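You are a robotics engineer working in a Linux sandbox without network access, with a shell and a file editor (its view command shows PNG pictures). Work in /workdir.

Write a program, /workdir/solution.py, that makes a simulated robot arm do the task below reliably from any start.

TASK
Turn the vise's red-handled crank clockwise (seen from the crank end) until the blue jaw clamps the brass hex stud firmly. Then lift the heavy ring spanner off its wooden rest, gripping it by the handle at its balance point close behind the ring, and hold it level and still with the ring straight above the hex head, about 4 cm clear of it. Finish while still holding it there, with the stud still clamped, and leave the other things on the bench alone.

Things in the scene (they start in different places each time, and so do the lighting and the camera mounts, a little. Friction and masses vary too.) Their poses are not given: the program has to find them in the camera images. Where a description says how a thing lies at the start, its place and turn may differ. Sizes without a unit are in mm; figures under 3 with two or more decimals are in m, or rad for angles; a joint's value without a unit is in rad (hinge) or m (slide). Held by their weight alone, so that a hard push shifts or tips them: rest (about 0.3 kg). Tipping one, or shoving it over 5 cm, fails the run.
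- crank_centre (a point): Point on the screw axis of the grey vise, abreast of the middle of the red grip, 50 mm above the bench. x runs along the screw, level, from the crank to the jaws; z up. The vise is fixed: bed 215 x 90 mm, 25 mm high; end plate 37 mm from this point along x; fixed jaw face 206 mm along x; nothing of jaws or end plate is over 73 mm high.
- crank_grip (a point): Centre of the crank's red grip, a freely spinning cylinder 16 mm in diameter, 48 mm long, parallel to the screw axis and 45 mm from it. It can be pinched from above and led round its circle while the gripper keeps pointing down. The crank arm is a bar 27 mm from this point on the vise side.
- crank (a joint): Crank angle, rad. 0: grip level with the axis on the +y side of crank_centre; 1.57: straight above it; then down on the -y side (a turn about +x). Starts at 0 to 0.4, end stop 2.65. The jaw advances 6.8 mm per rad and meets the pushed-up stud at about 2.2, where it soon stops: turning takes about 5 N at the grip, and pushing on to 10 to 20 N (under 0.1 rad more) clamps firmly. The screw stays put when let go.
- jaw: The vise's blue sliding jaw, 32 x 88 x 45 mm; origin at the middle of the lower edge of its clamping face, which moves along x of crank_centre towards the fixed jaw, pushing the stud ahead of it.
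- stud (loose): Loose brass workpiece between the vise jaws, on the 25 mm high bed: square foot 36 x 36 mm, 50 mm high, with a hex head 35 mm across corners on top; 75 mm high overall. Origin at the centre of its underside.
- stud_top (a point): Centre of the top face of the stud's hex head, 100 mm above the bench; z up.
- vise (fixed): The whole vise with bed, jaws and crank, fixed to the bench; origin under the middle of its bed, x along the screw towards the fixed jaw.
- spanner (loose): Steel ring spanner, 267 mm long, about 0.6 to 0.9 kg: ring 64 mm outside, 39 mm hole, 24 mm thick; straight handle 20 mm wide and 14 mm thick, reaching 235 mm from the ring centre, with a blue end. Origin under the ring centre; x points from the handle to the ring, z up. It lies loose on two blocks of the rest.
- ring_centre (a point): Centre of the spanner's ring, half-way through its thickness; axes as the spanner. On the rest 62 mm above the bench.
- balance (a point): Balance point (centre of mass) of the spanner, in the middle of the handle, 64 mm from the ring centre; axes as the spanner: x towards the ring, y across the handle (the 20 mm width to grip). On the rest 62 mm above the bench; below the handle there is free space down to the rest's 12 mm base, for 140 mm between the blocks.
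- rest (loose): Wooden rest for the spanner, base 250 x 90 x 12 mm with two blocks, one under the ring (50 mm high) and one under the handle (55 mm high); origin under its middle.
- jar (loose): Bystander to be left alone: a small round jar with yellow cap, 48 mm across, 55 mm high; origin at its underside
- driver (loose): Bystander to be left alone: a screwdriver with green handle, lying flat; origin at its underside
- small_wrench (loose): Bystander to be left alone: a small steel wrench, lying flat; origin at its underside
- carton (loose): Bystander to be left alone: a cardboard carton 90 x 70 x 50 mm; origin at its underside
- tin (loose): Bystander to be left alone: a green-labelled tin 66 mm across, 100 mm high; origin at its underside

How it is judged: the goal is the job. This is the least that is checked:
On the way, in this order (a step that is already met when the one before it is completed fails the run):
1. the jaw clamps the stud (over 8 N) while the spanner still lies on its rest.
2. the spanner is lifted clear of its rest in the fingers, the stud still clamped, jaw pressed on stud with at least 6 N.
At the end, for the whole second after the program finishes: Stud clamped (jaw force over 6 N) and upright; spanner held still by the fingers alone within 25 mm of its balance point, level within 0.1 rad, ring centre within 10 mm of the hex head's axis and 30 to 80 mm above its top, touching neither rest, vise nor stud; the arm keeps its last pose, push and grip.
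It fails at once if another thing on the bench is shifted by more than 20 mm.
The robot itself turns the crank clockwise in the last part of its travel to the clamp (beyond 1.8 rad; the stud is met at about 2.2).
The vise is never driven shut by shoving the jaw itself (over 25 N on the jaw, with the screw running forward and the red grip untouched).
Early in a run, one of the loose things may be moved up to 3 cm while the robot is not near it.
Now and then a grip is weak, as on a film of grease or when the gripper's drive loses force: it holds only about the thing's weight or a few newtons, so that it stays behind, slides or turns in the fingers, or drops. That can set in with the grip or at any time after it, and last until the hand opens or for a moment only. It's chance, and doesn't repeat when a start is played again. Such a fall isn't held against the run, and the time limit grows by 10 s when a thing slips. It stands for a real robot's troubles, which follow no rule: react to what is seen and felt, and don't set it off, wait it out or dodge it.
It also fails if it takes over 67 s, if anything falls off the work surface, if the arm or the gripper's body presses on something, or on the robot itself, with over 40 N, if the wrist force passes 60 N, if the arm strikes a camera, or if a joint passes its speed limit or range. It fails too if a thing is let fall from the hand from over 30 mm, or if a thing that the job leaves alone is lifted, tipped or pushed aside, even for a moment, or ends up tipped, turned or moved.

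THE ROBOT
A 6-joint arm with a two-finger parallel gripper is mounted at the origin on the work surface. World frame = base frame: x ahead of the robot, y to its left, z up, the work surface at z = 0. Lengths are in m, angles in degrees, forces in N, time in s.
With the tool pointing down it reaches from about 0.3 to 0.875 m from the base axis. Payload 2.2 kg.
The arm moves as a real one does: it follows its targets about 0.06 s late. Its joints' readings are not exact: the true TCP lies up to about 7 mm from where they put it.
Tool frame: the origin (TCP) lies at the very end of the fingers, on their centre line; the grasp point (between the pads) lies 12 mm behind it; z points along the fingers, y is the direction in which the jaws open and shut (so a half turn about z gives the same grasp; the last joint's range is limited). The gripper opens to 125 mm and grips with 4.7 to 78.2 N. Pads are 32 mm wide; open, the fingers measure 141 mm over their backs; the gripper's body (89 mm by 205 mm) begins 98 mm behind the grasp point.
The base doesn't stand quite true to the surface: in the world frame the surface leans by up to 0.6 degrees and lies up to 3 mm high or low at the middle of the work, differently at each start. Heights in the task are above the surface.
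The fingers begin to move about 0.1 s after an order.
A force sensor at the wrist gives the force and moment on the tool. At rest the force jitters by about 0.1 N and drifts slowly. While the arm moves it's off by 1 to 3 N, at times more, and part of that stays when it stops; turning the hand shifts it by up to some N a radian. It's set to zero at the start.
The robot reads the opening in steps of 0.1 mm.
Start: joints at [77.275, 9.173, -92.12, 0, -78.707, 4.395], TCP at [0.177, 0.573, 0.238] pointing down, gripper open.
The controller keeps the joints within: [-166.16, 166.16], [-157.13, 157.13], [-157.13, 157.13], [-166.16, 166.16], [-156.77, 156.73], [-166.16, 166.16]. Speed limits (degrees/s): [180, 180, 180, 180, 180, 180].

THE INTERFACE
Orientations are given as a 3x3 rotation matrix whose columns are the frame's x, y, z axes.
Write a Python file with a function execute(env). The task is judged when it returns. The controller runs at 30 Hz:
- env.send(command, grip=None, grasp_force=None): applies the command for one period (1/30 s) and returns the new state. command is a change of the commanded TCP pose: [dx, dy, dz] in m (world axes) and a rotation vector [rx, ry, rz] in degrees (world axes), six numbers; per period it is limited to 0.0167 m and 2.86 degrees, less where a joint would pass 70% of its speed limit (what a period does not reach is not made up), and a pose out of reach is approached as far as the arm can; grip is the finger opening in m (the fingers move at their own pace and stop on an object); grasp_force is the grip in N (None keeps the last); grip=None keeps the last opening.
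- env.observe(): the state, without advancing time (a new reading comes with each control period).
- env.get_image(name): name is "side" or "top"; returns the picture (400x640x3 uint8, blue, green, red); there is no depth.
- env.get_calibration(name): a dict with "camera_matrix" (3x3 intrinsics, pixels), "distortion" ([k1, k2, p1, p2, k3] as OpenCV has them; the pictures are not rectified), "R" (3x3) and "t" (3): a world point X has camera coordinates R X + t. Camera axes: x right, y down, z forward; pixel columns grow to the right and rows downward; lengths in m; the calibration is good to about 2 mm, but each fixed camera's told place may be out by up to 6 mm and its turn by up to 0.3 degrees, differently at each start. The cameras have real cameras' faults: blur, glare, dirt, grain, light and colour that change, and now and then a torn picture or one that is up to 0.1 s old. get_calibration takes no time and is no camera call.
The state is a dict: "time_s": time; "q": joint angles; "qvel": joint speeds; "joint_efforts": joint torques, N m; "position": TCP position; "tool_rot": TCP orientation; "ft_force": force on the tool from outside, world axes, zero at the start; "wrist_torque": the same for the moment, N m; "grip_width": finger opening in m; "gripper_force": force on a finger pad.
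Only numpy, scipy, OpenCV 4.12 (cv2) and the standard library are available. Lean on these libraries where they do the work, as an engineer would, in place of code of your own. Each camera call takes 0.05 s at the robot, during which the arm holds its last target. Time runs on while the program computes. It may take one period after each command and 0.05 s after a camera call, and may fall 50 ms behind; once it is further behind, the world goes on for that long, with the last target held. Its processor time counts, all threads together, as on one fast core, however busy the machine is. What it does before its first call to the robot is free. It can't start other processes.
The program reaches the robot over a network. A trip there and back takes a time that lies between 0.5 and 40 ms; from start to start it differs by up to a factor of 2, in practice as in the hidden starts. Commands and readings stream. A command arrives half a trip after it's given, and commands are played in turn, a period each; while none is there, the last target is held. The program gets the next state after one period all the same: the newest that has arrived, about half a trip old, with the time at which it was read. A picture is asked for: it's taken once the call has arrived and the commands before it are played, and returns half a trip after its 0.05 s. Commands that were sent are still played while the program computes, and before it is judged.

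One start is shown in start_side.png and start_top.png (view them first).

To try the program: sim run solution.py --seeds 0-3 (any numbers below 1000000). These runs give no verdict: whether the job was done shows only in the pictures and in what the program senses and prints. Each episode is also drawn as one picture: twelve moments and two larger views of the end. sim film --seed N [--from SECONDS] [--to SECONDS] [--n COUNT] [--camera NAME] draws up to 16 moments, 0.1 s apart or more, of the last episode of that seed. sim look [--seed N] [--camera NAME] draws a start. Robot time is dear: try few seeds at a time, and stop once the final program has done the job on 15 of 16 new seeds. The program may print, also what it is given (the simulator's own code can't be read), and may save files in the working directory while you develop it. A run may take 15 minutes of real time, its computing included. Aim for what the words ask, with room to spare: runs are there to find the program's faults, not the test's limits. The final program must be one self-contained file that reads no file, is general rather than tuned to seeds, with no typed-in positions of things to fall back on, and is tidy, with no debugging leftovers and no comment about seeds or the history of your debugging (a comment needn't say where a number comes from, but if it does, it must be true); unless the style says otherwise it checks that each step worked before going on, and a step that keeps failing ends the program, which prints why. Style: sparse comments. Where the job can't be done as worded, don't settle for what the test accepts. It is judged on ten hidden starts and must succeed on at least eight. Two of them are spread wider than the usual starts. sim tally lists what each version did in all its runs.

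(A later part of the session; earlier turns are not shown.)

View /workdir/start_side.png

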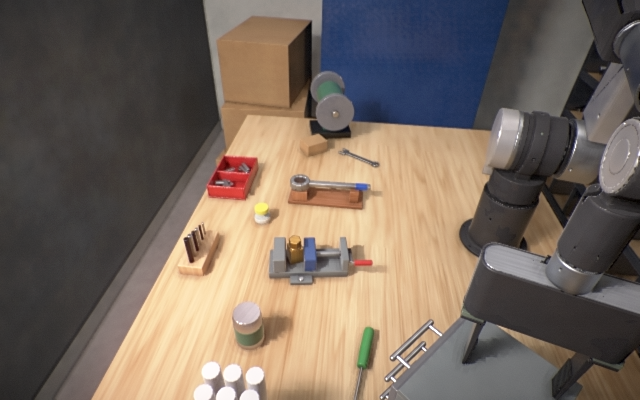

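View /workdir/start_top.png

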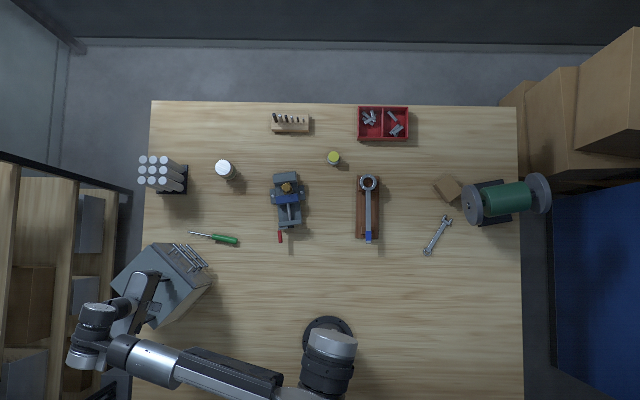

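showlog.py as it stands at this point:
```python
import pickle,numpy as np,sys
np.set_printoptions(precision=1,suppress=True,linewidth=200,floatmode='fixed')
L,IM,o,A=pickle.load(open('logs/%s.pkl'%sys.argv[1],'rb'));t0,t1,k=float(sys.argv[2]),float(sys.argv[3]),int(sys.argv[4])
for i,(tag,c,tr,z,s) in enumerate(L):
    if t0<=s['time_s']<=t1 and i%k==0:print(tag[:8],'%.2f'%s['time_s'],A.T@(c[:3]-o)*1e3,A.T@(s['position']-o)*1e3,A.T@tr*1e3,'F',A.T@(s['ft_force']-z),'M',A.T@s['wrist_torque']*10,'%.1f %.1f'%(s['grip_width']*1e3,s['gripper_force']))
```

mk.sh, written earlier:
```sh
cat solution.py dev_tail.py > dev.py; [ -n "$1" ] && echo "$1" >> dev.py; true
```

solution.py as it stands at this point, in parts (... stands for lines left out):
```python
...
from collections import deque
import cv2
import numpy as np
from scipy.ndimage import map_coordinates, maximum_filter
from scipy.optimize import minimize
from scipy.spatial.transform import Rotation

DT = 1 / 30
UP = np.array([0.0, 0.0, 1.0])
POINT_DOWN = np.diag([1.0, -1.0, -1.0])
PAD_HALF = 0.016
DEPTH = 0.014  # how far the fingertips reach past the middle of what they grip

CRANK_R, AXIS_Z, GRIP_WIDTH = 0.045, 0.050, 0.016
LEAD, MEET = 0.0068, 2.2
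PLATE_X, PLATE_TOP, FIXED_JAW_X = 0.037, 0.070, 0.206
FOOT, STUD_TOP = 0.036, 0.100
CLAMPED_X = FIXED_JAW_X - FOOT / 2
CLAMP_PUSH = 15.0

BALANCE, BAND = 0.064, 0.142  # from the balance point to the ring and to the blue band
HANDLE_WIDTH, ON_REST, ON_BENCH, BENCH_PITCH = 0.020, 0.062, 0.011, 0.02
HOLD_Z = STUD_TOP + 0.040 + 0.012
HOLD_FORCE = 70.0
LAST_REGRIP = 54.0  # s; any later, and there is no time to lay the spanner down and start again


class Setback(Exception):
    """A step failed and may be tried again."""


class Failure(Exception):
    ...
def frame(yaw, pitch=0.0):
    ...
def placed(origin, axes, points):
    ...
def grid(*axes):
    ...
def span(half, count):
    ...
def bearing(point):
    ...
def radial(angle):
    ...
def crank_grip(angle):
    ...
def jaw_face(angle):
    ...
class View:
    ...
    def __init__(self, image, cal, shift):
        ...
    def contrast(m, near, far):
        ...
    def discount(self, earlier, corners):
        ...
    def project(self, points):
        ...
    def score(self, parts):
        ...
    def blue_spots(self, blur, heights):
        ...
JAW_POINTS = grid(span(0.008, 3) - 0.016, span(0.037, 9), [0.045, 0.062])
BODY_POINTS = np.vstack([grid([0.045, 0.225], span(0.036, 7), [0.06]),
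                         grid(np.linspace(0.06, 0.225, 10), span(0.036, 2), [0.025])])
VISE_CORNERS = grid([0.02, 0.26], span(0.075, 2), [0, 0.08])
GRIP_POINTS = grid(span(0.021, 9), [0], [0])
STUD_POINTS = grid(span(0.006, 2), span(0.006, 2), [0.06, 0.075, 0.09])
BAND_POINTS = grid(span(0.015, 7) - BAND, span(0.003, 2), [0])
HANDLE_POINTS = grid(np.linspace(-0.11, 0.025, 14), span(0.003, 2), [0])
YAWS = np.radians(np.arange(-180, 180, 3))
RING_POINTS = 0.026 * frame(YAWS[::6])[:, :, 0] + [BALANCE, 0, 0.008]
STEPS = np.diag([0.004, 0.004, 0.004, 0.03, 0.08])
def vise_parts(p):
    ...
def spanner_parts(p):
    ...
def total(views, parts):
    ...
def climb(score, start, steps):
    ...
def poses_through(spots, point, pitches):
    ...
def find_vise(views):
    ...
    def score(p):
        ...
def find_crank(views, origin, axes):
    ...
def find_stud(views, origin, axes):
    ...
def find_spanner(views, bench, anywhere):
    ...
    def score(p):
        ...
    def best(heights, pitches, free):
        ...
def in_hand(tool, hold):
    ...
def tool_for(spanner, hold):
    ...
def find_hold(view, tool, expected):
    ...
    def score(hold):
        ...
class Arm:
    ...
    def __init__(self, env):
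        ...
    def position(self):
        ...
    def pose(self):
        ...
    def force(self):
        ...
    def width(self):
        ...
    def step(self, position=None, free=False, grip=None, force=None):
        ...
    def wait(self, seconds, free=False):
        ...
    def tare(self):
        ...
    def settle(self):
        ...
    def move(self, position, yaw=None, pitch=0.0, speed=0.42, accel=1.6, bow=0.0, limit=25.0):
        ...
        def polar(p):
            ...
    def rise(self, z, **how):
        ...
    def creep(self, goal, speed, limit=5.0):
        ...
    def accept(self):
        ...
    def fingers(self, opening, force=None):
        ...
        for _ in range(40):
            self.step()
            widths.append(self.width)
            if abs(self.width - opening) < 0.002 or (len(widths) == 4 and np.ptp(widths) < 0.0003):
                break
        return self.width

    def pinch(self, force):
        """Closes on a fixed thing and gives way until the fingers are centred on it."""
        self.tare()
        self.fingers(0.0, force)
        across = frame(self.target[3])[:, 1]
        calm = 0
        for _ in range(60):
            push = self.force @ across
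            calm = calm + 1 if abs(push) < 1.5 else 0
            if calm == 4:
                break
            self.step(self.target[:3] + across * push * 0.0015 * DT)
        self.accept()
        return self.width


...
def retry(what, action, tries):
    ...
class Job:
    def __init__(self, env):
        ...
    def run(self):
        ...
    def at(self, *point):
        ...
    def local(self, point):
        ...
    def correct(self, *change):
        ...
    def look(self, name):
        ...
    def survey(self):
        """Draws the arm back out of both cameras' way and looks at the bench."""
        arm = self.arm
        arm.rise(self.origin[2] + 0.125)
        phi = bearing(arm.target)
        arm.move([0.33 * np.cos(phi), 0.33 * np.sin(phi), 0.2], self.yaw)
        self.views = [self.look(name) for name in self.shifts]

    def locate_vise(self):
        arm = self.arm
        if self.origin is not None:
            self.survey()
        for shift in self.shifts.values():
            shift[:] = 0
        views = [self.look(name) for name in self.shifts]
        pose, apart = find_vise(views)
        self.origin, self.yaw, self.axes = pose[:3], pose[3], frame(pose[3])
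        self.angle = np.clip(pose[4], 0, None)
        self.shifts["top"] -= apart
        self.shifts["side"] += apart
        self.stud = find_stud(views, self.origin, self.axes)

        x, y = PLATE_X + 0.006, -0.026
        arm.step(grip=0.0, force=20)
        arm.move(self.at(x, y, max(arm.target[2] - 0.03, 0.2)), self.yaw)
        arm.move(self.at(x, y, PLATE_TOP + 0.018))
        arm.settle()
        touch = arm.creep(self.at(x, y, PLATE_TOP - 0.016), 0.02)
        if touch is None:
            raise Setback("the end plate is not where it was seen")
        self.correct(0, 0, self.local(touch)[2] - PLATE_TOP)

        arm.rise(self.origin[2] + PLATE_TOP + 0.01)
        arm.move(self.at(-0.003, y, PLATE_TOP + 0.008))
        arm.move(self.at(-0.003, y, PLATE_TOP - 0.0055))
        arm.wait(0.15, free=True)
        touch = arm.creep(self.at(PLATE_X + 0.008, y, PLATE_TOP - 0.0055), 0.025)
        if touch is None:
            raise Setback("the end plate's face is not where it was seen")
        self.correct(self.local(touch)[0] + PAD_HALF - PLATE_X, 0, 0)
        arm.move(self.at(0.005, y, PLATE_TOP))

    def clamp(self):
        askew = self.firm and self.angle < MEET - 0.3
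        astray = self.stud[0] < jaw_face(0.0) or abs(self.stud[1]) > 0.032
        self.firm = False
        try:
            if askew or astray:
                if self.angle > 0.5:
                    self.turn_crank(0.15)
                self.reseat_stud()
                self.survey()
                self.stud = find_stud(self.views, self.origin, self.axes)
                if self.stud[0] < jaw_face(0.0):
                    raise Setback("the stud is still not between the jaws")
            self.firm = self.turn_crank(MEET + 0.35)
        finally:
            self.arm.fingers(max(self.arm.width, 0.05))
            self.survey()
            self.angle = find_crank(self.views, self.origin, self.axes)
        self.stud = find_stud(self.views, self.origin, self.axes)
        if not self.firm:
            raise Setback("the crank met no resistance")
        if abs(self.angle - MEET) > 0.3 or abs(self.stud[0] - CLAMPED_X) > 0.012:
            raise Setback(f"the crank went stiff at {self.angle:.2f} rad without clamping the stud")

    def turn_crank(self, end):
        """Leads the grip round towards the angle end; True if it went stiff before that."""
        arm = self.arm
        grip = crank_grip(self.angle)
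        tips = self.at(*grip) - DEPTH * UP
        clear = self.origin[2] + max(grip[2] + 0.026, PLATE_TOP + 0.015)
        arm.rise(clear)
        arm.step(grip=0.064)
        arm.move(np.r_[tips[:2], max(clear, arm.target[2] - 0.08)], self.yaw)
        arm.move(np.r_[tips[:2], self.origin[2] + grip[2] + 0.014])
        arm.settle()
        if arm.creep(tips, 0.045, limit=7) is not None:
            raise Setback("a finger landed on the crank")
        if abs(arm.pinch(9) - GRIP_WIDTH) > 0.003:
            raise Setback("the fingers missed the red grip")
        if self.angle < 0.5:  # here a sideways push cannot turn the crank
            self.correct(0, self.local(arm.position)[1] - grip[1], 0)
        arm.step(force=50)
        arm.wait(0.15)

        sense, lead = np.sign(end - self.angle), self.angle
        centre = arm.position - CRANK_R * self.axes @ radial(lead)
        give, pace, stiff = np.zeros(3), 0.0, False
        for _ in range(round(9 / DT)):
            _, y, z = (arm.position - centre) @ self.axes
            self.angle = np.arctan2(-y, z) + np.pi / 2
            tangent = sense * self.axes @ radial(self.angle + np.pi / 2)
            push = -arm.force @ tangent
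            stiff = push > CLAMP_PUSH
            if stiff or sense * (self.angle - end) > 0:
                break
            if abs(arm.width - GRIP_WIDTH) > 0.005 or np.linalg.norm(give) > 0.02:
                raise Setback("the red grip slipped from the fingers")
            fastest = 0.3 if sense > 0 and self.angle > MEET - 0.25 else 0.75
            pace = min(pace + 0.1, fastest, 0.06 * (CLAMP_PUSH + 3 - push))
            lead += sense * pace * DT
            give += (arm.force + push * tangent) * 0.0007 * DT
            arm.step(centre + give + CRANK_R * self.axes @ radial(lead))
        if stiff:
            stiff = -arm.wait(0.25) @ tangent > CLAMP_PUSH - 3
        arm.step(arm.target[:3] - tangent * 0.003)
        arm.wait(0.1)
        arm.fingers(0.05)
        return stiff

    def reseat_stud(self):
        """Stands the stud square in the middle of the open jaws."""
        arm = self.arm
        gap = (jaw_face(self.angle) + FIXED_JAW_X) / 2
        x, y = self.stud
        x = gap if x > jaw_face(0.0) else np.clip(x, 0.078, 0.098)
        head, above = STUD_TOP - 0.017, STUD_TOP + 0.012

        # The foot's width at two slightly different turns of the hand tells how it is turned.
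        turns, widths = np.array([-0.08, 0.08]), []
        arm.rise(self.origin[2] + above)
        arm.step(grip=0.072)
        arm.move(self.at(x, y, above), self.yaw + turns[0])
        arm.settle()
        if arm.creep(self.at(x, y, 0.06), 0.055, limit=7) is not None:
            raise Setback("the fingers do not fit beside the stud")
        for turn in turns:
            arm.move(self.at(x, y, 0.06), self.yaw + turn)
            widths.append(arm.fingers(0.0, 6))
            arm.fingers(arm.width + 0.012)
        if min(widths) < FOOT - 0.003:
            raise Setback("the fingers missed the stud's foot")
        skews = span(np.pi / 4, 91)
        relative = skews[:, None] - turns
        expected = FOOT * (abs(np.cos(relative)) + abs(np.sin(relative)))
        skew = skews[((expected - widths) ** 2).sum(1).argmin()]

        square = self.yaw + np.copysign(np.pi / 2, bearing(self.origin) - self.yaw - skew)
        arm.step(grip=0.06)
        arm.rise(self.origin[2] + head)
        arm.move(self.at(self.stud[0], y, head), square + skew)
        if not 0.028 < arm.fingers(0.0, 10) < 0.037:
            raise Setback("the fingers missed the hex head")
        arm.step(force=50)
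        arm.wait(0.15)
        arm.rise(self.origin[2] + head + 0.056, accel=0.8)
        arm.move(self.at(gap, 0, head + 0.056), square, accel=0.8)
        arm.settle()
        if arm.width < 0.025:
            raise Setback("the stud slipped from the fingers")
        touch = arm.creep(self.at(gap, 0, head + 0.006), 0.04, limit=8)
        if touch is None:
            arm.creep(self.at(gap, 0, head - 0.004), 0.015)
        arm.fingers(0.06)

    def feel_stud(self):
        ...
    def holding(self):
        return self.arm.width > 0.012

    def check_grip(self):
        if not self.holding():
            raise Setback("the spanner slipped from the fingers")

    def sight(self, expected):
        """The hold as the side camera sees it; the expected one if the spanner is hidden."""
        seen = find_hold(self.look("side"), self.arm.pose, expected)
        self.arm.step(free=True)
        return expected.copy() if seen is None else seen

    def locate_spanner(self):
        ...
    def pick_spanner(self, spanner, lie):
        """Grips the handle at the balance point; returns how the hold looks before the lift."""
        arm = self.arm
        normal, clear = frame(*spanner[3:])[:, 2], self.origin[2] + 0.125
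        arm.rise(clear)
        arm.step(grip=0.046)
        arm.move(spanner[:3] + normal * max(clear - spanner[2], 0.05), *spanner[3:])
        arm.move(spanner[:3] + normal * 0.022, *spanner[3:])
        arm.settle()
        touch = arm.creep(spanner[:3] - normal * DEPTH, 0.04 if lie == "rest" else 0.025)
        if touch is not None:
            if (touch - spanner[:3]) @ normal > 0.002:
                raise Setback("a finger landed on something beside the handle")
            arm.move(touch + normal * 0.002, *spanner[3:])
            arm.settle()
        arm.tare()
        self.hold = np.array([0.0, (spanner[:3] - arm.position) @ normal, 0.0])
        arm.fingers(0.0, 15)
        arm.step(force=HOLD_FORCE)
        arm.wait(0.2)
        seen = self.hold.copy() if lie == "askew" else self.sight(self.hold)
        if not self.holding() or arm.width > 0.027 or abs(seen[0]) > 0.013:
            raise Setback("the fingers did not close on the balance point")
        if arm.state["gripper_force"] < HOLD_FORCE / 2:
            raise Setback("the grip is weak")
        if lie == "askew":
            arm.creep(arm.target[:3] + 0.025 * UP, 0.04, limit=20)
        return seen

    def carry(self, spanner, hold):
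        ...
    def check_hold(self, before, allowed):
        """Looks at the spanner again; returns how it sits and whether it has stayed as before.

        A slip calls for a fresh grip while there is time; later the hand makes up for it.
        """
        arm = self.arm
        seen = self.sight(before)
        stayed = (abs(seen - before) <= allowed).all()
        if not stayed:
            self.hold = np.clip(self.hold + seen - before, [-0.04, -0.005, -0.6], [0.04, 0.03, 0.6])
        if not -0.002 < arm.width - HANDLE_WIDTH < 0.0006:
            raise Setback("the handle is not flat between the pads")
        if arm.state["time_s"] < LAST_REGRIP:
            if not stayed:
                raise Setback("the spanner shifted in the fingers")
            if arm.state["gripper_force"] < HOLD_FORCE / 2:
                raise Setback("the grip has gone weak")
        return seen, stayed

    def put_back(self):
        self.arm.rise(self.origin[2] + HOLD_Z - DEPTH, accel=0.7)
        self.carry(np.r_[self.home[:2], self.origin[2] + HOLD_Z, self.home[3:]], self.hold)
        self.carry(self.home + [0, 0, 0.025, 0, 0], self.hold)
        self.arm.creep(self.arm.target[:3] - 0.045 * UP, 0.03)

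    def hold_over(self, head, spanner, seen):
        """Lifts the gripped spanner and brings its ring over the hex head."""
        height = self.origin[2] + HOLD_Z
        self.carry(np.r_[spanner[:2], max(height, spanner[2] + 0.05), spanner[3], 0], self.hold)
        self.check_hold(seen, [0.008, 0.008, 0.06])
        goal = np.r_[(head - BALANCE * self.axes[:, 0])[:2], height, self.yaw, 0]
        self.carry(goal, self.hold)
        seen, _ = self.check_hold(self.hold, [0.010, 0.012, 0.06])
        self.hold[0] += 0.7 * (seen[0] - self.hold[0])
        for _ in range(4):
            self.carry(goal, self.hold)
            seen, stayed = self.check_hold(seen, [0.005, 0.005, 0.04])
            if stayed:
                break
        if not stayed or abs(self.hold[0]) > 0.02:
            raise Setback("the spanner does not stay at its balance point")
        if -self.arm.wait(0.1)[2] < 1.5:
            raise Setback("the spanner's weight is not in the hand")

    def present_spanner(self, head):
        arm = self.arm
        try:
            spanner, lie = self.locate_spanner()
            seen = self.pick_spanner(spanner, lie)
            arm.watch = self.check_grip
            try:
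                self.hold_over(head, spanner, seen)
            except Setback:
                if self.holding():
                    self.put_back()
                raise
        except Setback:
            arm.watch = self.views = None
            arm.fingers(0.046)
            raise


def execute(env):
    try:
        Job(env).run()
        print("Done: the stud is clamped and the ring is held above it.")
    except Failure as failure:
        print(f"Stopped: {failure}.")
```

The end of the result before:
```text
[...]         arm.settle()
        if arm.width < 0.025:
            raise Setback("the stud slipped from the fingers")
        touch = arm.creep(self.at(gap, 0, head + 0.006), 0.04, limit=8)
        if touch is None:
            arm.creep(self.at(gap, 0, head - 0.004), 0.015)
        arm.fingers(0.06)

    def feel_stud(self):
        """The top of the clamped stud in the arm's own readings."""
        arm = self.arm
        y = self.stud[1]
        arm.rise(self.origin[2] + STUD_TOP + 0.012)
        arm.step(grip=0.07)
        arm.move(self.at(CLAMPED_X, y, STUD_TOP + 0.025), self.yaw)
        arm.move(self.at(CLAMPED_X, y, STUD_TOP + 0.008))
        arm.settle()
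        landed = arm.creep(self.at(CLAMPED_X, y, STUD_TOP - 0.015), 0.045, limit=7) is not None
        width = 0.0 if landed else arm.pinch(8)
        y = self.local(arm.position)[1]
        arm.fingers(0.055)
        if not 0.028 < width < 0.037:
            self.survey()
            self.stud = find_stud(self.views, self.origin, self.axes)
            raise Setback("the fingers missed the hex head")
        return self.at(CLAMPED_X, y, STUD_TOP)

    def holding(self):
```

```bash
cd /workdir; python3 showlog.py 6172151210 28.5 36 3; sim film --seed 24 --from 31.5 --to 36.5 --n 12 --camera side
```

```text
reseat_s 28.56 [181.0   3.0 105.6] [181.8   3.4 111.3] [11.2  3.4 13.6] F [-0.1 -0.0  0.6] M [-4.0 -1.7 -0.8] 72.0 0.0
reseat_s 28.66 [181.0   3.0 100.1] [182.9   3.3 106.4] [10.6  3.3 12.6] F [ 0.6 -0.1  0.5] M [-4.1 -2.5 -0.5] 72.0 0.0
reseat_s 28.76 [181.0   3.0  94.6] [180.9   3.2  98.8] [10.2  3.2 11.8] F [-0.7 -0.2 -0.5] M [-3.9 -1.6 -0.7] 72.0 0.0
reseat_s 28.86 [181.0   3.0  89.1] [180.5   3.0  92.8] [10.3  3.2 11.7] F [ 0.0  0.1 -0.1] M [-4.1 -2.0 -0.6] 72.0 0.0
reseat_s 28.96 [181.0   3.0  83.6] [180.9   3.0  87.5] [10.5  3.2 11.7] F [ 0.3 -0.2  0.3] M [-4.0 -2.2 -0.7] 72.0 0.0
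reseat_s 29.06 [181.0   3.0  78.1] [181.0   2.9  82.0] [10.5  3.2 11.6] F [-0.0  0.2  0.2] M [-4.2 -2.0 -0.6] 72.0 0.0
reseat_s 29.16 [181.0   3.0  72.6] [180.9   2.9  76.4] [10.5  3.3 11.5] F [-0.0  0.1  0.1] M [-3.9 -2.1 -0.5] 72.0 0.0
reseat_s 29.26 [181.0   3.0  67.1] [180.8   2.8  70.8] [10.6  3.3 11.5] F [-0.1 -0.3 -0.1] M [-4.0 -2.2 -0.7] 72.0 0.0
reseat_s 29.36 [181.0   3.0  61.6] [180.8   2.8  65.3] [10.6  3.4 11.4] F [ 0.0 -0.2  0.1] M [-4.0 -2.1 -0.6] 72.0 0.0
reseat_s 29.46 [181.0   3.0  60.0] [180.4   2.8  60.1] [10.7  3.5 11.4] F [ 1.1 -0.1 -1.0] M [-4.1 -2.6 -0.6] 72.0 0.0
reseat_s 29.56 [181.0   3.0  60.0] [180.1   2.7  59.5] [11.1  3.6 11.6] F [-0.1  0.1 -0.6] M [-4.1 -2.2 -0.7] 72.0 0.0
reseat_s 29.66 [181.0   3.0  60.0] [180.3   2.8  59.7] [11.3  3.6 11.7] F [ 0.3  0.0 -0.2] M [-4.0 -2.2 -0.7] 72.0 0.0
reseat_s 29.76 [181.0   3.0  60.0] [180.1   2.7  59.5] [11.3  3.6 11.7] F [-0.1  0.1 -0.4] M [-4.2 -1.8 -0.7] 62.6 0.0
reseat_s 29.86 [181.0   3.0  60.0] [180.3   2.9  59.7] [11.3  3.6 11.7] F [ 0.1 -0.5  2.8] M [-2.5 -1.6 -0.4] 41.5 5.4
reseat_s 29.96 [181.0   3.0  60.0] [180.3   2.8  59.8] [11.3  3.6 11.7] F [-0.2  0.4  1.2] M [-2.4 -1.0 -0.7] 41.5 5.6
reseat_s 30.06 [181.0   3.0  60.0] [180.3   2.8  59.8] [11.3  3.6 11.7] F [-0.2  0.7  1.4] M [-1.4 -1.2 -0.5] 41.5 5.6
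reseat_s 30.16 [181.0   3.0  60.0] [180.0   2.7  59.4] [11.3  3.6 11.7] F [ 0.1 -0.2 -0.3] M [-4.0 -2.1 -0.5] 51.3 0.0
reseat_s 30.26 [181.0   3.0  60.0] [180.3   2.8  59.7] [11.4  3.7 11.8] F [0.2 0.2 0.3] M [-3.8 -2.1 -0.9] 53.2 0.0
reseat_s 30.36 [181.0   3.0  60.0] [180.1   2.7  59.5] [11.4  3.7 11.8] F [-0.4 -0.2 -0.1] M [-4.1 -2.0 -0.8] 53.5 0.0
reseat_s 30.46 [181.0   3.0  60.0] [180.3   2.8  59.7] [11.4  3.7 11.8] F [ 0.2 -0.2  0.4] M [-3.8 -2.4 -0.6] 53.5 0.0
reseat_s 30.56 [181.0   3.0  60.0] [180.1   2.6  59.5] [11.4  3.7 11.8] F [ 0.1 -0.0  0.0] M [-4.0 -2.0 -0.6] 53.5 0.0
reseat_s 30.66 [181.0   3.0  60.0] [180.3   2.6  59.7] [11.4  3.7 11.8] F [0.1 0.1 0.1] M [-3.9 -2.2 -0.7] 50.3 0.0
reseat_s 30.76 [181.0   3.0  60.0] [180.3   2.5  59.7] [11.4  3.7 11.8] F [ 0.2 -0.4  0.1] M [-4.5 -2.4 -0.6] 45.4 6.0
reseat_s 30.86 [181.0   3.0  60.0] [180.3   2.5  59.7] [11.4  3.7 11.8] F [ 0.2 -0.2  0.2] M [-4.2 -2.2 -0.7] 45.4 6.0
reseat_s 30.96 [181.0   3.0  60.0] [180.1   2.6  59.6] [11.4  3.7 11.8] F [-0.1  0.2 -0.2] M [-3.8 -1.4 -1.2] 36.1 6.0
reseat_s 31.06 [181.0   3.0  60.0] [180.2   2.6  59.6] [11.4  3.7 11.8] F [ 0.4  0.0 -0.1] M [-4.1 -2.1 -0.8] 51.4 0.0
reseat_s 31.16 [181.0   3.0  60.0] [180.2   2.5  59.6] [11.4  3.7 11.8] F [ 0.0 -0.0 -0.1] M [-3.9 -2.1 -0.7] 56.7 0.0
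reseat_s 31.26 [181.0   3.0  65.8] [180.1   2.6  59.7] [11.7  3.9 11.9] F [ 0.8  0.3 -1.2] M [-3.9 -3.0 -0.6] 58.7 0.0
reseat_s 31.36 [181.0   3.0  77.3] [178.2   2.6  66.3] [11.7  3.9 11.9] F [-1.0  0.1 -1.9] M [-4.0 -1.1 -0.7] 59.8 0.0
reseat_s 31.46 [181.0   3.0  83.0] [181.7   2.9  79.6] [11.8  3.9 12.1] F [ 0.6 -0.0  1.1] M [-4.1 -2.4 -0.7] 60.0 0.0
reseat_s 31.56 [181.0   3.0  83.0] [183.3   3.1  84.1] [11.5  4.0 12.2] F [0.9 0.2 1.0] M [-3.8 -3.1 -0.8] 60.0 0.0
reseat_s 31.66 [181.0   3.0  83.0] [181.5   3.0  82.7] [11.5  4.0 12.2] F [-0.9 -0.3 -1.3] M [-3.9 -1.3 -0.9] 60.0 0.0
reseat_s 31.76 [181.0   3.0  83.0] [182.7   3.1  83.8] [11.5  4.0 12.2] F [0.7 0.2 0.6] M [-3.8 -2.8 -0.7] 60.0 0.0
reseat_s 31.86 [181.0   3.0  83.0] [181.7   3.0  82.9] [11.5  4.0 12.2] F [-0.4 -0.3 -0.6] M [-4.2 -1.7 -0.6] 60.0 0.0
reseat_s 31.96 [181.0   3.0  83.0] [182.6   3.1  83.7] [11.5  4.0 12.2] F [0.4 0.5 0.3] M [-3.9 -2.6 -0.7] 60.0 0.0
reseat_s 32.06 [181.0   3.0  83.0] [181.8   3.2  83.0] [11.5  4.0 12.2] F [-0.6 -0.3 -1.2] M [-4.0 -1.9 -0.6] 60.0 0.0
reseat_s 32.16 [181.0   3.0  83.0] [182.5   3.2  83.6] [11.5  4.0 12.2] F [ 0.1 -0.8  0.5] M [-3.9 -2.3 -0.5] 60.0 0.0
reseat_s 32.26 [181.0   3.0  83.0] [181.9   3.2  83.1] [11.5  4.0 12.2] F [ 0.1  0.2 -0.4] M [-3.9 -1.7 -0.6] 60.0 0.0
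reseat_s 32.36 [181.0   3.0  83.0] [182.4   3.2  83.6] [11.5  4.0 12.2] F [ 0.1 -0.3  0.4] M [-3.7 -2.3 -0.7] 60.0 0.0
reseat_s 32.46 [181.0   3.0  83.0] [182.0   3.2  83.2] [11.5  4.0 12.2] F [-0.5  0.2 -0.1] M [-3.7 -2.0 -0.5] 60.0 0.0
reseat_s 32.56 [181.0   3.0  83.0] [182.0   3.2  83.3] [11.5  4.0 12.2] F [0.2 0.6 0.2] M [-3.7 -2.1 -0.4] 60.0 0.0
reseat_s 32.66 [181.0   3.0  83.0] [181.8   3.1  83.0] [11.5  4.0 12.2] F [-0.3 -0.1 -0.2] M [-3.7 -2.1 -0.5] 60.0 0.0
reseat_s 32.76 [181.0   3.0  83.0] [181.7   3.1  83.0] [11.5  4.0 12.2] F [-0.5  0.1  0.0] M [-3.8 -2.0 -0.4] 60.0 0.0
reseat_s 32.86 [181.0   3.0  83.0] [181.5   3.1  82.9] [11.5  4.0 12.2] F [-0.3 -0.1 -0.3] M [-4.0 -2.0 -0.4] 60.0 0.0
reseat_s 32.96 [181.0   3.0  83.0] [181.5   3.1  82.8] [11.5  4.0 12.2] F [-0.2 -0.2  0.2] M [-3.8 -2.0 -0.4] 60.0 0.0
reseat_s 33.06 [181.0   3.0  83.0] [181.4   3.1  82.8] [11.5  4.0 12.2] F [-0.2 -0.1 -0.0] M [-3.9 -1.9 -0.3] 60.0 0.0
reseat_s 33.16 [181.0   3.0  83.0] [181.4   3.1  82.8] [11.5  4.0 12.2] F [-0.1 -0.2 -0.1] M [-3.8 -2.0 -0.3] 56.9 0.0
reseat_s 33.26 [181.0   3.0  83.0] [182.3   2.9  82.9] [11.5  4.0 12.2] F [ 3.0 -1.3  0.3] M [-5.6 -7.3 -0.4] 34.5 1.0
reseat_s 33.36 [181.0   3.0  83.0] [181.8   3.2  82.9] [11.5  4.0 12.2] F [ 0.1 -0.1  0.8] M [-3.4 -1.7 -0.4] 34.3 10.0
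reseat_s 33.46 [181.0   3.0  83.0] [181.9   3.1  82.9] [11.5  4.0 12.2] F [ 0.3  0.0 -0.3] M [-3.6 -2.9 -0.5] 34.1 21.1
reseat_s 33.56 [181.0   3.0  83.4] [181.9   3.1  82.9] [11.4  4.0 12.2] F [ 0.4  0.0 -0.4] M [-2.9 -3.3 -0.2] 34.3 11.1
reseat_s 33.66 [181.0   3.0  89.6] [181.4   3.0  83.7] [11.0  3.9 12.3] F [ 1.4 -0.2 -2.3] M [-4.2 -5.0 -0.5] 34.3 11.0
reseat_s 33.76 [181.0   3.0 101.4] [178.8   2.9  90.5] [11.0  3.9 12.3] F [-0.6  0.1 -2.5] M [-4.1 -2.2 -0.5] 34.1 11.0
reseat_s 33.86 [181.0   3.0 115.9] [179.3   2.8 104.4] [11.0  3.9 12.3] F [-0.3 -0.2 -0.5] M [-4.1 -1.9 -0.4] 15.9 0.0
reseat_s 33.96 [181.0   3.0 129.0] [181.2   3.0 120.3] [11.0  3.9 12.3] F [ 0.1 -0.7  0.9] M [-3.7 -2.1 -0.7] 2.0 0.0
reseat_s 34.06 [181.0   3.0 137.3] [182.1   3.0 132.6] [11.0  3.9 12.3] F [-0.2  0.1  0.9] M [-3.8 -1.9 -0.4] 0.4 0.0
reseat_s 34.16 [181.0   3.0 139.0] [182.7   3.1 138.8] [10.5  3.9 12.2] F [-0.1 -0.3  1.2] M [-3.6 -2.2 -0.5] 0.4 0.0
reseat_s 34.26 [181.0   2.3 139.0] [181.6   3.0 138.4] [10.5  3.9 12.2] F [-0.5  0.1 -0.5] M [-3.7 -1.7 -0.5] 0.4 0.0
reseat_s 34.36 [181.0   1.1 139.0] [182.1   3.0 138.9] [10.5  3.9 12.2] F [ 0.3 -0.1  0.5] M [-3.6 -2.2 -0.3] 0.4 0.0
reseat_s 34.46 [181.0   0.2 139.0] [181.7   2.1 138.5] [10.5  3.9 12.2] F [ 0.1 -0.8 -0.3] M [-4.1 -1.8 -0.2] 0.4 0.0
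reseat_s 34.56 [181.0   0.0 139.0] [182.0   1.4 138.8] [10.5  3.9 12.2] F [-0.0 -0.6  0.6] M [-4.0 -2.1 -0.4] 0.4 0.0
reseat_s 34.66 [181.0   0.0 139.0] [181.7   1.3 138.5] [10.1  3.4 12.3] F [-0.5 -0.2 -0.4] M [-3.6 -1.9 -0.4] 0.4 0.0
reseat_s 34.76 [181.0   0.0 139.0] [181.9   0.7 138.8] [ 9.8  3.0 12.5] F [-0.0 -0.2 -0.0] M [-3.8 -2.1 -0.4] 0.4 0.0
reseat_s 34.86 [181.0   0.0 139.0] [181.8   0.4 139.2] [ 9.4  2.8 12.5] F [-0.3 -0.3 -0.0] M [-3.9 -1.7 -0.6] 0.4 0.0
 34.96 [181.0   0.0 139.0] [181.5   0.2 139.1] [ 9.4  2.8 12.5] F [-0.3 -0.2 -0.1] M [-3.9 -1.8 -0.4] 0.4 0.0
 35.06 [181.0   0.0 139.0] [181.4   0.3 139.1] [ 9.4  2.8 12.5] F [-0.3 -0.2 -0.1] M [-3.8 -1.7 -0.6] 17.5 0.0
 35.16 [181.0   0.0 139.0] [181.5   0.3 139.1] [ 9.4  2.8 12.5] F [-0.3 -0.2 -0.1] M [-3.7 -1.7 -0.4] 42.3 0.0
survey 35.26 [181.0   0.0 139.0] [181.5   0.3 139.1] [ 9.4  2.7 12.5] F [-0.2 -0.2 -0.1] M [-3.8 -1.8 -0.5] 49.1 0.0
survey 35.36 [179.0   0.0 139.4] [181.2   0.2 139.1] [ 9.3  2.7 12.4] F [ 0.9 -0.0 -0.4] M [-3.6 -2.7 -0.4] 49.9 0.0
survey 35.46 [173.1  -0.0 140.7] [177.2  -0.1 139.4] [ 9.3  2.7 12.4] F [ 0.6 -0.4 -0.4] M [-3.9 -2.7 -0.4] 50.0 0.0
survey 35.56 [163.4  -0.1 142.7] [169.3  -0.6 141.1] [ 9.3  2.7 12.4] F [ 0.9 -0.2 -0.0] M [-3.9 -2.6 -0.4] 50.0 0.0
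survey 35.66 [150.2  -0.2 145.5] [157.8  -1.5 143.8] [ 9.3  2.7 12.4] F [ 0.9 -0.7 -0.8] M [-4.0 -2.4 -0.2] 50.0 0.0
survey 35.76 [133.8  -0.3 149.0] [143.3  -1.8 147.3] [ 9.3  2.7 12.4] F [ 0.9 -0.1  0.4] M [-3.7 -2.4 -0.4] 50.0 0.0
survey 35.86 [114.6  -0.5 153.1] [125.9  -1.9 151.5] [ 9.3  2.7 12.4] F [ 0.5 -0.9  1.0] M [-3.8 -2.2 -0.5] 50.0 0.0
survey 35.96 [ 93.1  -0.6 157.6] [106.6  -1.9 156.2] [ 9.3  2.7 12.4] F [ 0.4 -0.5  0.6] M [-3.7 -2.4 -0.4] 50.0 0.0
picture: /workdir/pics/part_0_24.png
```

View /workdir/pics/part_0_24.png

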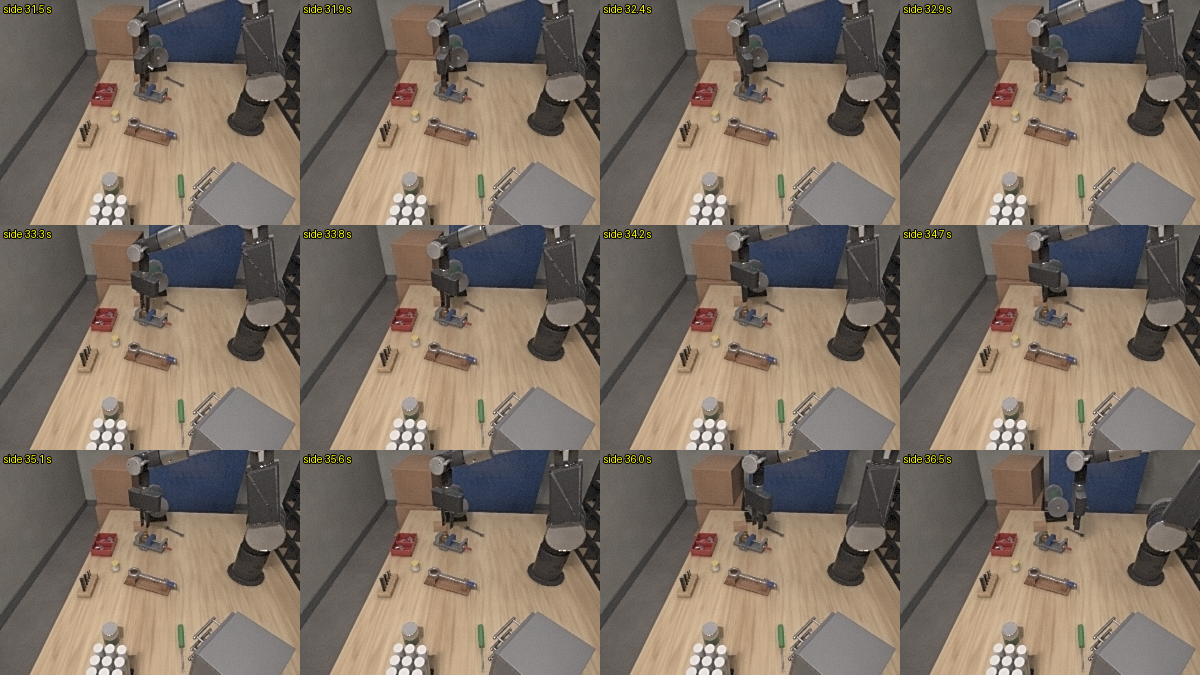

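```bash
cd /workdir; python3 - <<'E'
s=open('solution.py').read()
def rep(a,b,n=1):
    global s
    assert s.count(a)==n,a
    s=s.replace(a,b)
rep("LAST_REGRIP = 54.0  # s; any later, and there is no time to lay the spanner down and start again\n",
    "TIME_LIMIT, SLIP_ALLOWANCE, REGRIP_TIME = 67.0, 10.0, 22.0\n")
rep('''    def pinch(self, force):''','''    def weak(self, force):
        return self.state["gripper_force"] < force / 2

    def squeeze(self, force):
        """Tightens the grip; if the pads do not report the force, lets go and grips afresh."""
        for _ in range(3):
            self.step(force=force)
            self.wait(0.2)
            if not self.weak(force):
                return
            self.fingers(self.width + 0.02)
            self.fingers(0.0, 10)
        raise Setback("the grip stays weak")

    def pinch(self, force):''')
rep('''        arm.step(force=50)
        arm.wait(0.15)
''','''        arm.squeeze(50)
''',2)
rep('''        arm.fingers(0.0, 15)
        arm.step(force=HOLD_FORCE)
        arm.wait(0.2)
        seen = self.hold.copy() if lie == "askew" else self.sight(self.hold)
        if not self.holding() or arm.width > 0.027 or abs(seen[0]) > 0.013:
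            raise Setback("the fingers did not close on the balance point")
        if arm.state["gripper_force"] < HOLD_FORCE / 2:
            raise Setback("the grip is weak")
''','''        arm.fingers(0.0, 15)
        if not self.holding():
            raise Setback("the fingers missed the handle")
        arm.squeeze(HOLD_FORCE)
        seen = self.hold.copy() if lie == "askew" else self.sight(self.hold)
        if arm.width > 0.027 or abs(seen[0]) > 0.013:
            raise Setback("the fingers did not close on the balance point")
''')
rep('''    def sight(self, expected):''','''    def time_to_regrip(self, allowance=0.0):
        return self.arm.state["time_s"] + REGRIP_TIME < TIME_LIMIT + allowance

    def check_drive(self):
        self.check_grip()
        if self.arm.weak(HOLD_FORCE) and self.time_to_regrip(SLIP_ALLOWANCE):
            raise Setback("the grip has gone weak")

    def sight(self, expected):''')
rep('''        if arm.state["time_s"] < LAST_REGRIP:
            if not stayed:
                raise Setback("the spanner shifted in the fingers")
            if arm.state["gripper_force"] < HOLD_FORCE / 2:
                raise Setback("the grip has gone weak")
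''','''        if not stayed and self.time_to_regrip(SLIP_ALLOWANCE):
            raise Setback("the spanner shifted in the fingers")
        self.check_drive()
''')
a=s.index("    def put_back(self):");b=s.index("        goal = np.r_[(head")
s=s[:a]+'''    def put_back(self):
        arm = self.arm
        arm.watch = self.check_grip
        height = self.origin[2] + HOLD_Z
        over = tool_for(self.home, self.hold)
        if np.linalg.norm(over[:2] - arm.target[:2]) > 0.015:
            arm.rise(height - DEPTH, accel=0.7)
            self.carry(np.r_[self.home[:2], height, self.home[3:]], self.hold)
        if arm.target[2] > over[2] + 0.025:
            self.carry(self.home + [0, 0, 0.025, 0, 0], self.hold)
        arm.creep(np.r_[arm.target[:2], over[2] - 0.012], 0.03)

    def hold_over(self, head, spanner, seen):
        """Lifts the gripped spanner and brings its ring over the hex head."""
        arm = self.arm
        height = self.origin[2] + HOLD_Z
        arm.watch = self.check_drive
        self.carry(np.r_[spanner[:2], max(height, spanner[2] + 0.05), spanner[3], 0], self.hold)
        arm.watch = self.check_grip
        self.check_hold(seen, [0.008, 0.008, 0.06])
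'''+s[b:]
rep('''            arm.watch = self.check_grip
            try:''','''            try:''')
rep("-self.arm.wait(0.1)[2] < 1.5:","-arm.wait(0.25)[2] < 1.5:")
rep('''            raise Setback("the spanner's weight is not in the hand")
''','''            raise Setback("the spanner's weight is not in the hand")
        self.check_drive()
''')
rep('''            self.angle = find_crank(self.views, self.origin, self.axes)
        self.stud =''','''            self.angle = find_crank(self.views, self.origin, self.axes)
            self.stud =''')
rep('''    def time_to_regrip(self, allowance=0.0):
        return self.arm.state["time_s"] + REGRIP_TIME < TIME_LIMIT + allowance''','''    def time_to_regrip(self):
        return self.arm.state["time_s"] + REGRIP_TIME < TIME_LIMIT + SLIP_ALLOWANCE''')
rep("time_to_regrip(SLIP_ALLOWANCE)","time_to_regrip()",2)
open('solution.py','w').write(s)
E
sh mk.sh "FAULT=('carry',1,0.15,'weak',30)"; sim run dev.py --seeds 30 | cut -c1-130
sh mk.sh; sim run dev.py --seeds 87 | cut -c1-130; sim run dev.py --seeds 88 | cut -c1-130;  sim run dev.py --seeds 90 | cut -c1-130;  sim run dev.py --seeds 72 | cut -c1-130; sim run dev.py --seeds 21 | cut -c1-130
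```

```text
seed 30: ran (55.43 s, 0.38 s of it while the program computed)
  peaks (forces smoothed over 0.04 s; joint_speed as a share of its limit): {'wrist_N': 16.88, 'joint_speed': 0.42}
  printed:
    1.0 find_vise (array([ 0.4334,  0.2478, -0.    , -0.1587,  0.0939]), array([-0.0048,  0.0032,  0.    ])) 
    1.0 find_stud [ 0.094  -0.0075] 
    6.2 correct [ 0.  0. -6.]
    8.2 correct [-7.1  0.   0. ]
    19.3 reseat_stud 
    21.6 find_stud [ 0.178  -0.0015] 
    26.4 correct [0.  4.2 0. ]
    31.5 turn_crank (True, 2.319)
    33.0 find_crank 2.14 
    33.0 find_stud [ 0.187 -0.003] 
    37.0 feel_stud [ 0.188  -0.0032  0.1   ]
    37.0 find_spanner (array([ 0.6432, -0.1214,  0.056 , -0.2659,  0.    ]), 'rest') score 17.0
    41.6 find_hold [-0.0004  0.0184  0.0163] score 7.4 F[-0.5  0.  -4.1] gf 70 w 19.7
    41.9 FAULT ('carry', 1, 0.15, 'weak', 30)
    holding the spanner: the grip has gone weak
    44.8 find_spanner (array([ 0.6433, -0.1264,  0.056 , -0.2802,  0.    ]), 'rest') score 17.1
    49.7 find_hold [-0.0005  0.0184  0.0169] score 7.4 F[-0.5 -0.  -4.2] gf 70 w 19.7
    50.9 find_hold [-0.001   0.0188  0.0118] score 7.4 F[-0.2  0.  -6.9] gf 70 w 19.7
    53.2 find_hold [0.0007 0.0169 0.021 ] score 7.0 F[-0.2  0.5 -7. ] gf 70 w 19.7
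    53.7 find_hold [0.0004 0.0166 0.0198] score 7.0 F[ 0.1 -0.2 -7. ] gf 70 w 19.7
    DONE 54.1 zero [ 0.4  0.1 -0.1] tcp [ 0.1233 -0.0033  0.1374]
    /workdir/logs/1631904007.pkl
seed 30 drawn, picture: /workdir/pics/film_38_30.png
1 run
seed 87: ran (56.64 s, 0.09 s of it while the program computed)
  peaks (forces smoothed over 0.04 s; joint_speed as a share of its limit): {'wrist_N': 18.73, 'joint_speed': 0.4}
  printed:
    1.0 find_vise (array([ 0.4788, -0.1488,  0.    ,  0.2358, -0.0028]), array([0.0038, 0.0037, 0.    ])) 
    1.0 find_stud [0.088 0.003] 
    7.7 correct [ 0.   0.  -4.7]
    10.3 correct [5.6 0.  0. ]
    22.3 reseat_stud 
    24.6 find_stud [ 0.178  -0.0045] 
    29.5 correct [0.  7.7 0. ]
    34.4 turn_crank (True, 2.287)
    35.8 find_crank 2.18 
    35.8 find_stud [ 0.187  -0.0045] 
    40.5 feel_stud [ 0.188  -0.0063  0.1   ]
    40.5 find_spanner (array([0.6266, 0.2541, 0.0573, 0.0067, 0.    ]), 'rest') score 17.0
    45.2 find_hold [0.0047 0.0068 0.036 ] score 7.9 F[ 0.1 -0.6 -5.2] gf 70 w 19.7
    46.4 find_hold [0.0042 0.0078 0.0187] score 7.6 F[-0.6 -0.1 -8.8] gf 70 w 19.7
    48.8 find_hold [-0.0015  0.0094  0.0102] score 7.8 F[-0.2 -0.2 -8.4] gf 70 w 19.7
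    49.3 find_hold [-0.001   0.0093  0.0101] score 7.7 F[-0.1 -0.2 -8.5] gf 70 w 19.7
    DONE 49.8 zero [-0.1 -0.   0. ] tcp [ 0.1254 -0.006   0.1373]
    TRUTH ring ahead of tcp 63.7, final x err 1.1
    /workdir/logs/6307626600.pkl
seed 87 drawn, picture: /workdir/pics/film_39_87.png
1 run
seed 88: ran (41.77 s, 0.18 s of it while the program computed)
  peaks (forces smoothed over 0.04 s; joint_speed as a share of its limit): {'wrist_N': 41.62, 'joint_speed': 0.37}
  printed:
    1.4 find_vise (array([ 0.4302, -0.1711,  0.    , -0.2082,  0.1538]), array([0.0052, 0.0009, 0.    ])) 
    1.4 find_stud [ 0.181  -0.0015] 
    8.3 correct [ 0.   0.  -4.8]
    10.6 correct [-4.2  0.   0. ]
    13.7 correct [0. 0. 0.]
    18.4 turn_crank (True, 2.253)
    19.8 find_crank 2.18 
    19.8 find_stud [ 0.1885 -0.003 ] 
    23.8 feel_stud [ 0.188 -0.003  0.1  ]
    23.8 find_spanner (array([ 0.5696,  0.3122,  0.0572, -0.09  ,  0.    ]), 'rest') score 16.9
    28.8 find_hold [-0.0001  0.0161  0.0172] score 7.5 F[ 0.2 -0.   1. ] gf 70 w 19.7
    30.3 find_hold [0.0003 0.0161 0.0019] score 7.4 F[ 0.2  0.  -6.8] gf 70 w 19.7
    33.9 find_hold [-0.0043  0.0152 -0.0071] score 7.5 F[ 0.  -0.1 -6.6] gf 70 w 19.7
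    34.5 find_hold [-0.003   0.0156 -0.0065] score 7.6 F[-0.2  0.2 -6.8] gf 70 w 19.7
    DONE 35.0 zero [ -1.5   3.5 -31.2] tcp [ 0.127  -0.0038  0.1374]
    TRUTH ring ahead of tcp 61.8, final x err 0.8
    /workdir/logs/974182918.pkl
seed 88 drawn, picture: /workdir/pics/film_40_88.png
1 run
seed 90: ran (38.53 s, 0.08 s of it while the program computed)
  peaks (forces smoothed over 0.04 s; joint_speed as a share of its limit): {'wrist_N': 19.08, 'joint_speed': 0.39}
  printed:
    1.0 find_vise (array([ 0.4583,  0.1706,  0.    , -0.4895, -0.1726]), array([-0.0002,  0.0038,  0.    ])) 
    1.0 find_stud [ 0.175 -0.012] 
    6.5 correct [ 0.   0.  -3.3]
    8.4 correct [-9.1  0.   0. ]
    12.2 correct [0. 2. 0.]
    17.3 turn_crank (True, 2.227)
    18.6 find_crank 2.24 
    18.6 find_stud [ 0.1855 -0.012 ] 
    23.2 feel_stud [ 0.188  -0.0097  0.1   ]
    23.2 find_spanner (array([ 0.571 , -0.1076,  0.0587,  0.2762,  0.    ]), 'rest') score 16.1
    27.8 find_hold [0.0003 0.0154 0.0148] score 8.5 F[-0.2 -0.7 -3.8] gf 70 w 19.7
    29.1 find_hold [-0.0005  0.0164  0.007 ] score 8.4 F[ 0.1  0.1 -7.1] gf 70 w 19.7
    30.9 find_hold [0.0007 0.0159 0.0109] score 8.0 F[ 0.5  0.7 -7.1] gf 70 w 19.7
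    31.4 find_hold [-0.0006  0.0161  0.0117] score 8.0 F[ 0.4 -0.2 -6.9] gf 70 w 19.7
    DONE 31.9 zero [ 2.2 -1.  -7.9] tcp [ 0.1234 -0.0099  0.1375]
    TRUTH ring ahead of tcp 68.4, final x err 3.8
    /workdir/logs/2812825401.pkl
seed 90 drawn, picture: /workdir/pics/film_41_90.png
1 run
seed 72: ran (39.98 s, 0.1 s of it while the program computed)
  peaks (forces smoothed over 0.04 s; joint_speed as a share of its limit): {'wrist_N': 14.3, 'joint_speed': 0.36}
  printed:
    1.0 find_vise (array([ 0.4742, -0.1575,  0.    , -0.2969,  0.1652]), array([0.0047, 0.0019, 0.    ])) 
    1.0 find_stud [0.1825 0.0105] 
    7.8 correct [ 0.   0.  -3.5]
    9.8 correct [-9.5  0.   0. ]
    13.7 correct [0.  4.5 0. ]
    18.2 turn_crank (True, 2.234)
    19.6 find_crank 2.18 
    19.6 find_stud [0.187  0.0105] 
    23.8 feel_stud [0.188  0.0109 0.1   ]
    23.8 find_spanner (array([ 0.6268,  0.183 ,  0.0585, -0.2915,  0.    ]), 'rest') score 13.5
    28.6 find_hold [0.0023 0.0112 0.    ] score 7.6 F[-0.4 -0.2 -3. ] gf 70 w 19.7
    29.8 find_hold [0.0014 0.012  0.0004] score 7.7 F[-0.2 -0.2 -6.3] gf 70 w 19.7
    32.1 find_hold [-0.0017  0.0128 -0.0013] score 7.9 F[ 0.1 -0.3 -6.5] gf 70 w 19.7
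    32.6 find_hold [-0.0027  0.0129 -0.0001] score 7.9 F[-0.2  0.1 -6.5] gf 70 w 19.7
    DONE 33.1 zero [-1.9 -2.2 -3.3] tcp [0.1253 0.0115 0.1378]
    TRUTH ring ahead of tcp 64.5, final x err 1.9
    /workdir/logs/2286042190.pkl
seed 72 drawn, picture: /workdir/pics/film_42_72.png
1 run
seed 21: ran (39.56 s, 0.24 s of it while the program computed)
  peaks (forces smoothed over 0.04 s; joint_speed as a share of its limit): {'wrist_N': 40.52, 'joint_speed': 0.35}
  printed:
    1.6 find_vise (array([ 0.4706,  0.1612, -0.    , -0.6039,  0.037 ]), array([0.0054, 0.0043, 0.    ])) 
    1.6 find_stud [ 0.181 -0.009] 
    7.3 correct [ 0.   0.  -1.9]
    9.5 correct [-4.5  0.   0. ]
    13.3 correct [ 0.  -6.1  0. ]
    18.5 turn_crank (True, 2.21)
    19.9 find_crank 2.2 
    19.9 find_stud [ 0.1885 -0.009 ] 
    24.1 feel_stud [ 0.188  -0.0079  0.1   ]
    24.1 find_spanner (array([ 0.5927, -0.2493,  0.0601, -0.2966,  0.    ]), 'rest') score 17.5
    28.2 find_hold [-0.0016  0.0131 -0.0168] score 7.9 F[-0.1 -1.1 -0.2] gf 70 w 19.7
    29.7 find_hold [-0.0016  0.013  -0.0136] score 7.6 F[ 0.4 -0.  -7.8] gf 70 w 19.7
    32.1 find_hold [-0.0005  0.0147 -0.0117] score 7.2 F[ 0.1  0.  -7.3] gf 70 w 19.7
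    32.7 find_hold [ 0.0001  0.0152 -0.01  ] score 7.1 F[ 0.2 -0.1 -7.5] gf 70 w 19.7
    DONE 33.2 zero [ -2.4   1.1 -29.3] tcp [ 0.1242 -0.008   0.1376]
    TRUTH ring ahead of tcp 66.4, final x err 2.6
    /workdir/logs/5118622854.pkl
seed 21 drawn, picture: /workdir/pics/film_43_21.png
1 run
```

```bash
cd /workdir; python3 - <<'E'
s=open('solution.py').read()
def rep(a,b,n=1):
    global s
    assert s.count(a)==n,a
    s=s.replace(a,b)
rep("DEPTH = 0.014  # how far the fingertips reach past the middle of what they grip","DEPTH, CRANK_DEPTH = 0.014, 0.017  # how far the fingertips reach past the middle of a handle")
rep("self.at(*grip) - DEPTH * UP","self.at(*grip) - CRANK_DEPTH * UP")
rep("            give += (arm","            # Give way to every force but the one that turns the crank.\n            give += (arm")
rep('''    def locate_vise(self):
''','''    def locate_vise(self):
        """Sees the vise, then touches the top and the outer face of its end plate."""
''')
rep('''    def clamp(self):
''','''    def clamp(self):
        """Cranks the vise shut, first reseating a stud that is out of place or has jammed it."""
''')
rep('''        Job(env).run()
        print("Done: the stud is clamped and the ring is held above it.")
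''','''        Job(env).run()
        print("Done: the stud is clamped and the ring is held above it.")
''')
open('solution.py','w').write(s)
E
python3 -m pyflakes solution.py 2>&1 | head -3; awk 'length>101' solution.py; wc -l solution.py; sim run solution.py --seeds 1000-1009
```

```text
788 solution.py
seed 1000: ran (36.89 s, 0.08 s of it while the program computed)
  peaks (forces smoothed over 0.04 s; joint_speed as a share of its limit): {'wrist_N': 18.24, 'joint_speed': 0.39}
  printed:
    Done: the stud is clamped and the ring is held above it.
seed 1001: ran (34.26 s, 0.09 s of it while the program computed)
  peaks (forces smoothed over 0.04 s; joint_speed as a share of its limit): {'wrist_N': 39.75, 'joint_speed': 0.38}
  printed:
    Done: the stud is clamped and the ring is held above it.
seed 1002: ran (33.07 s, 0.15 s of it while the program computed)
  peaks (forces smoothed over 0.04 s; joint_speed as a share of its limit): {'wrist_N': 24.83, 'joint_speed': 0.37}
  printed:
    Done: the stud is clamped and the ring is held above it.
seed 1003: ran (33.78 s, 0.09 s of it while the program computed)
  peaks (forces smoothed over 0.04 s; joint_speed as a share of its limit): {'wrist_N': 38.85, 'joint_speed': 0.36}
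  printed:
    Done: the stud is clamped and the ring is held above it.
seed 1004: ran (33.09 s, 0.2 s of it while the program computed)
  peaks (forces smoothed over 0.04 s; joint_speed as a share of its limit): {'wrist_N': 20.23, 'joint_speed': 0.36}
  printed:
    Done: the stud is clamped and the ring is held above it.
seed 1005: ran (48.65 s, 0.11 s of it while the program computed)
  peaks (forces smoothed over 0.04 s; joint_speed as a share of its limit): {'wrist_N': 38.97, 'joint_speed': 0.41}
  printed:
    Done: the stud is clamped and the ring is held above it.
seed 1006: ran (36.21 s, 0.15 s of it while the program computed)
  peaks (forces smoothed over 0.04 s; joint_speed as a share of its limit): {'wrist_N': 36.7, 'joint_speed': 0.37}
  printed:
    Done: the stud is clamped and the ring is held above it.
seed 1007: ran (37.03 s, 0.11 s of it while the program computed)
  peaks (forces smoothed over 0.04 s; joint_speed as a share of its limit): {'wrist_N': 20.02, 'joint_speed': 0.36}
  printed:
    Done: the stud is clamped and the ring is held above it.
seed 1008: ran (37.41 s, 0.15 s of it while the program computed)
  peaks (forces smoothed over 0.04 s; joint_speed as a share of its limit): {'wrist_N': 38.19, 'joint_speed': 0.4}
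  printed:
    Done: the stud is clamped and the ring is held above it.
seed 1009: ran (32.73 s, 0.07 s of it while the program computed)
  peaks (forces smoothed over 0.04 s; joint_speed as a share of its limit): {'wrist_N': 35.96, 'joint_speed': 0.37}
  printed:
    Done: the stud is clamped and the ring is held above it.
seed 1000 drawn, picture: /workdir/pics/film_53_1000.png
seed 1001 drawn, picture: /workdir/pics/film_53_1001.png
seed 1002 drawn, picture: /workdir/pics/film_53_1002.png
seed 1003 drawn, picture: /workdir/pics/film_53_1003.png
seed 1004 drawn, picture: /workdir/pics/film_53_1004.png
seed 1005 drawn, picture: /workdir/pics/film_53_1005.png
seed 1006 drawn, picture: /workdir/pics/film_53_1006.png
seed 1007 drawn, picture: /workdir/pics/film_53_1007.png
seed 1008 drawn, picture: /workdir/pics/film_53_1008.png
seed 1009 drawn, picture: /workdir/pics/film_53_1009.png
10 run
```

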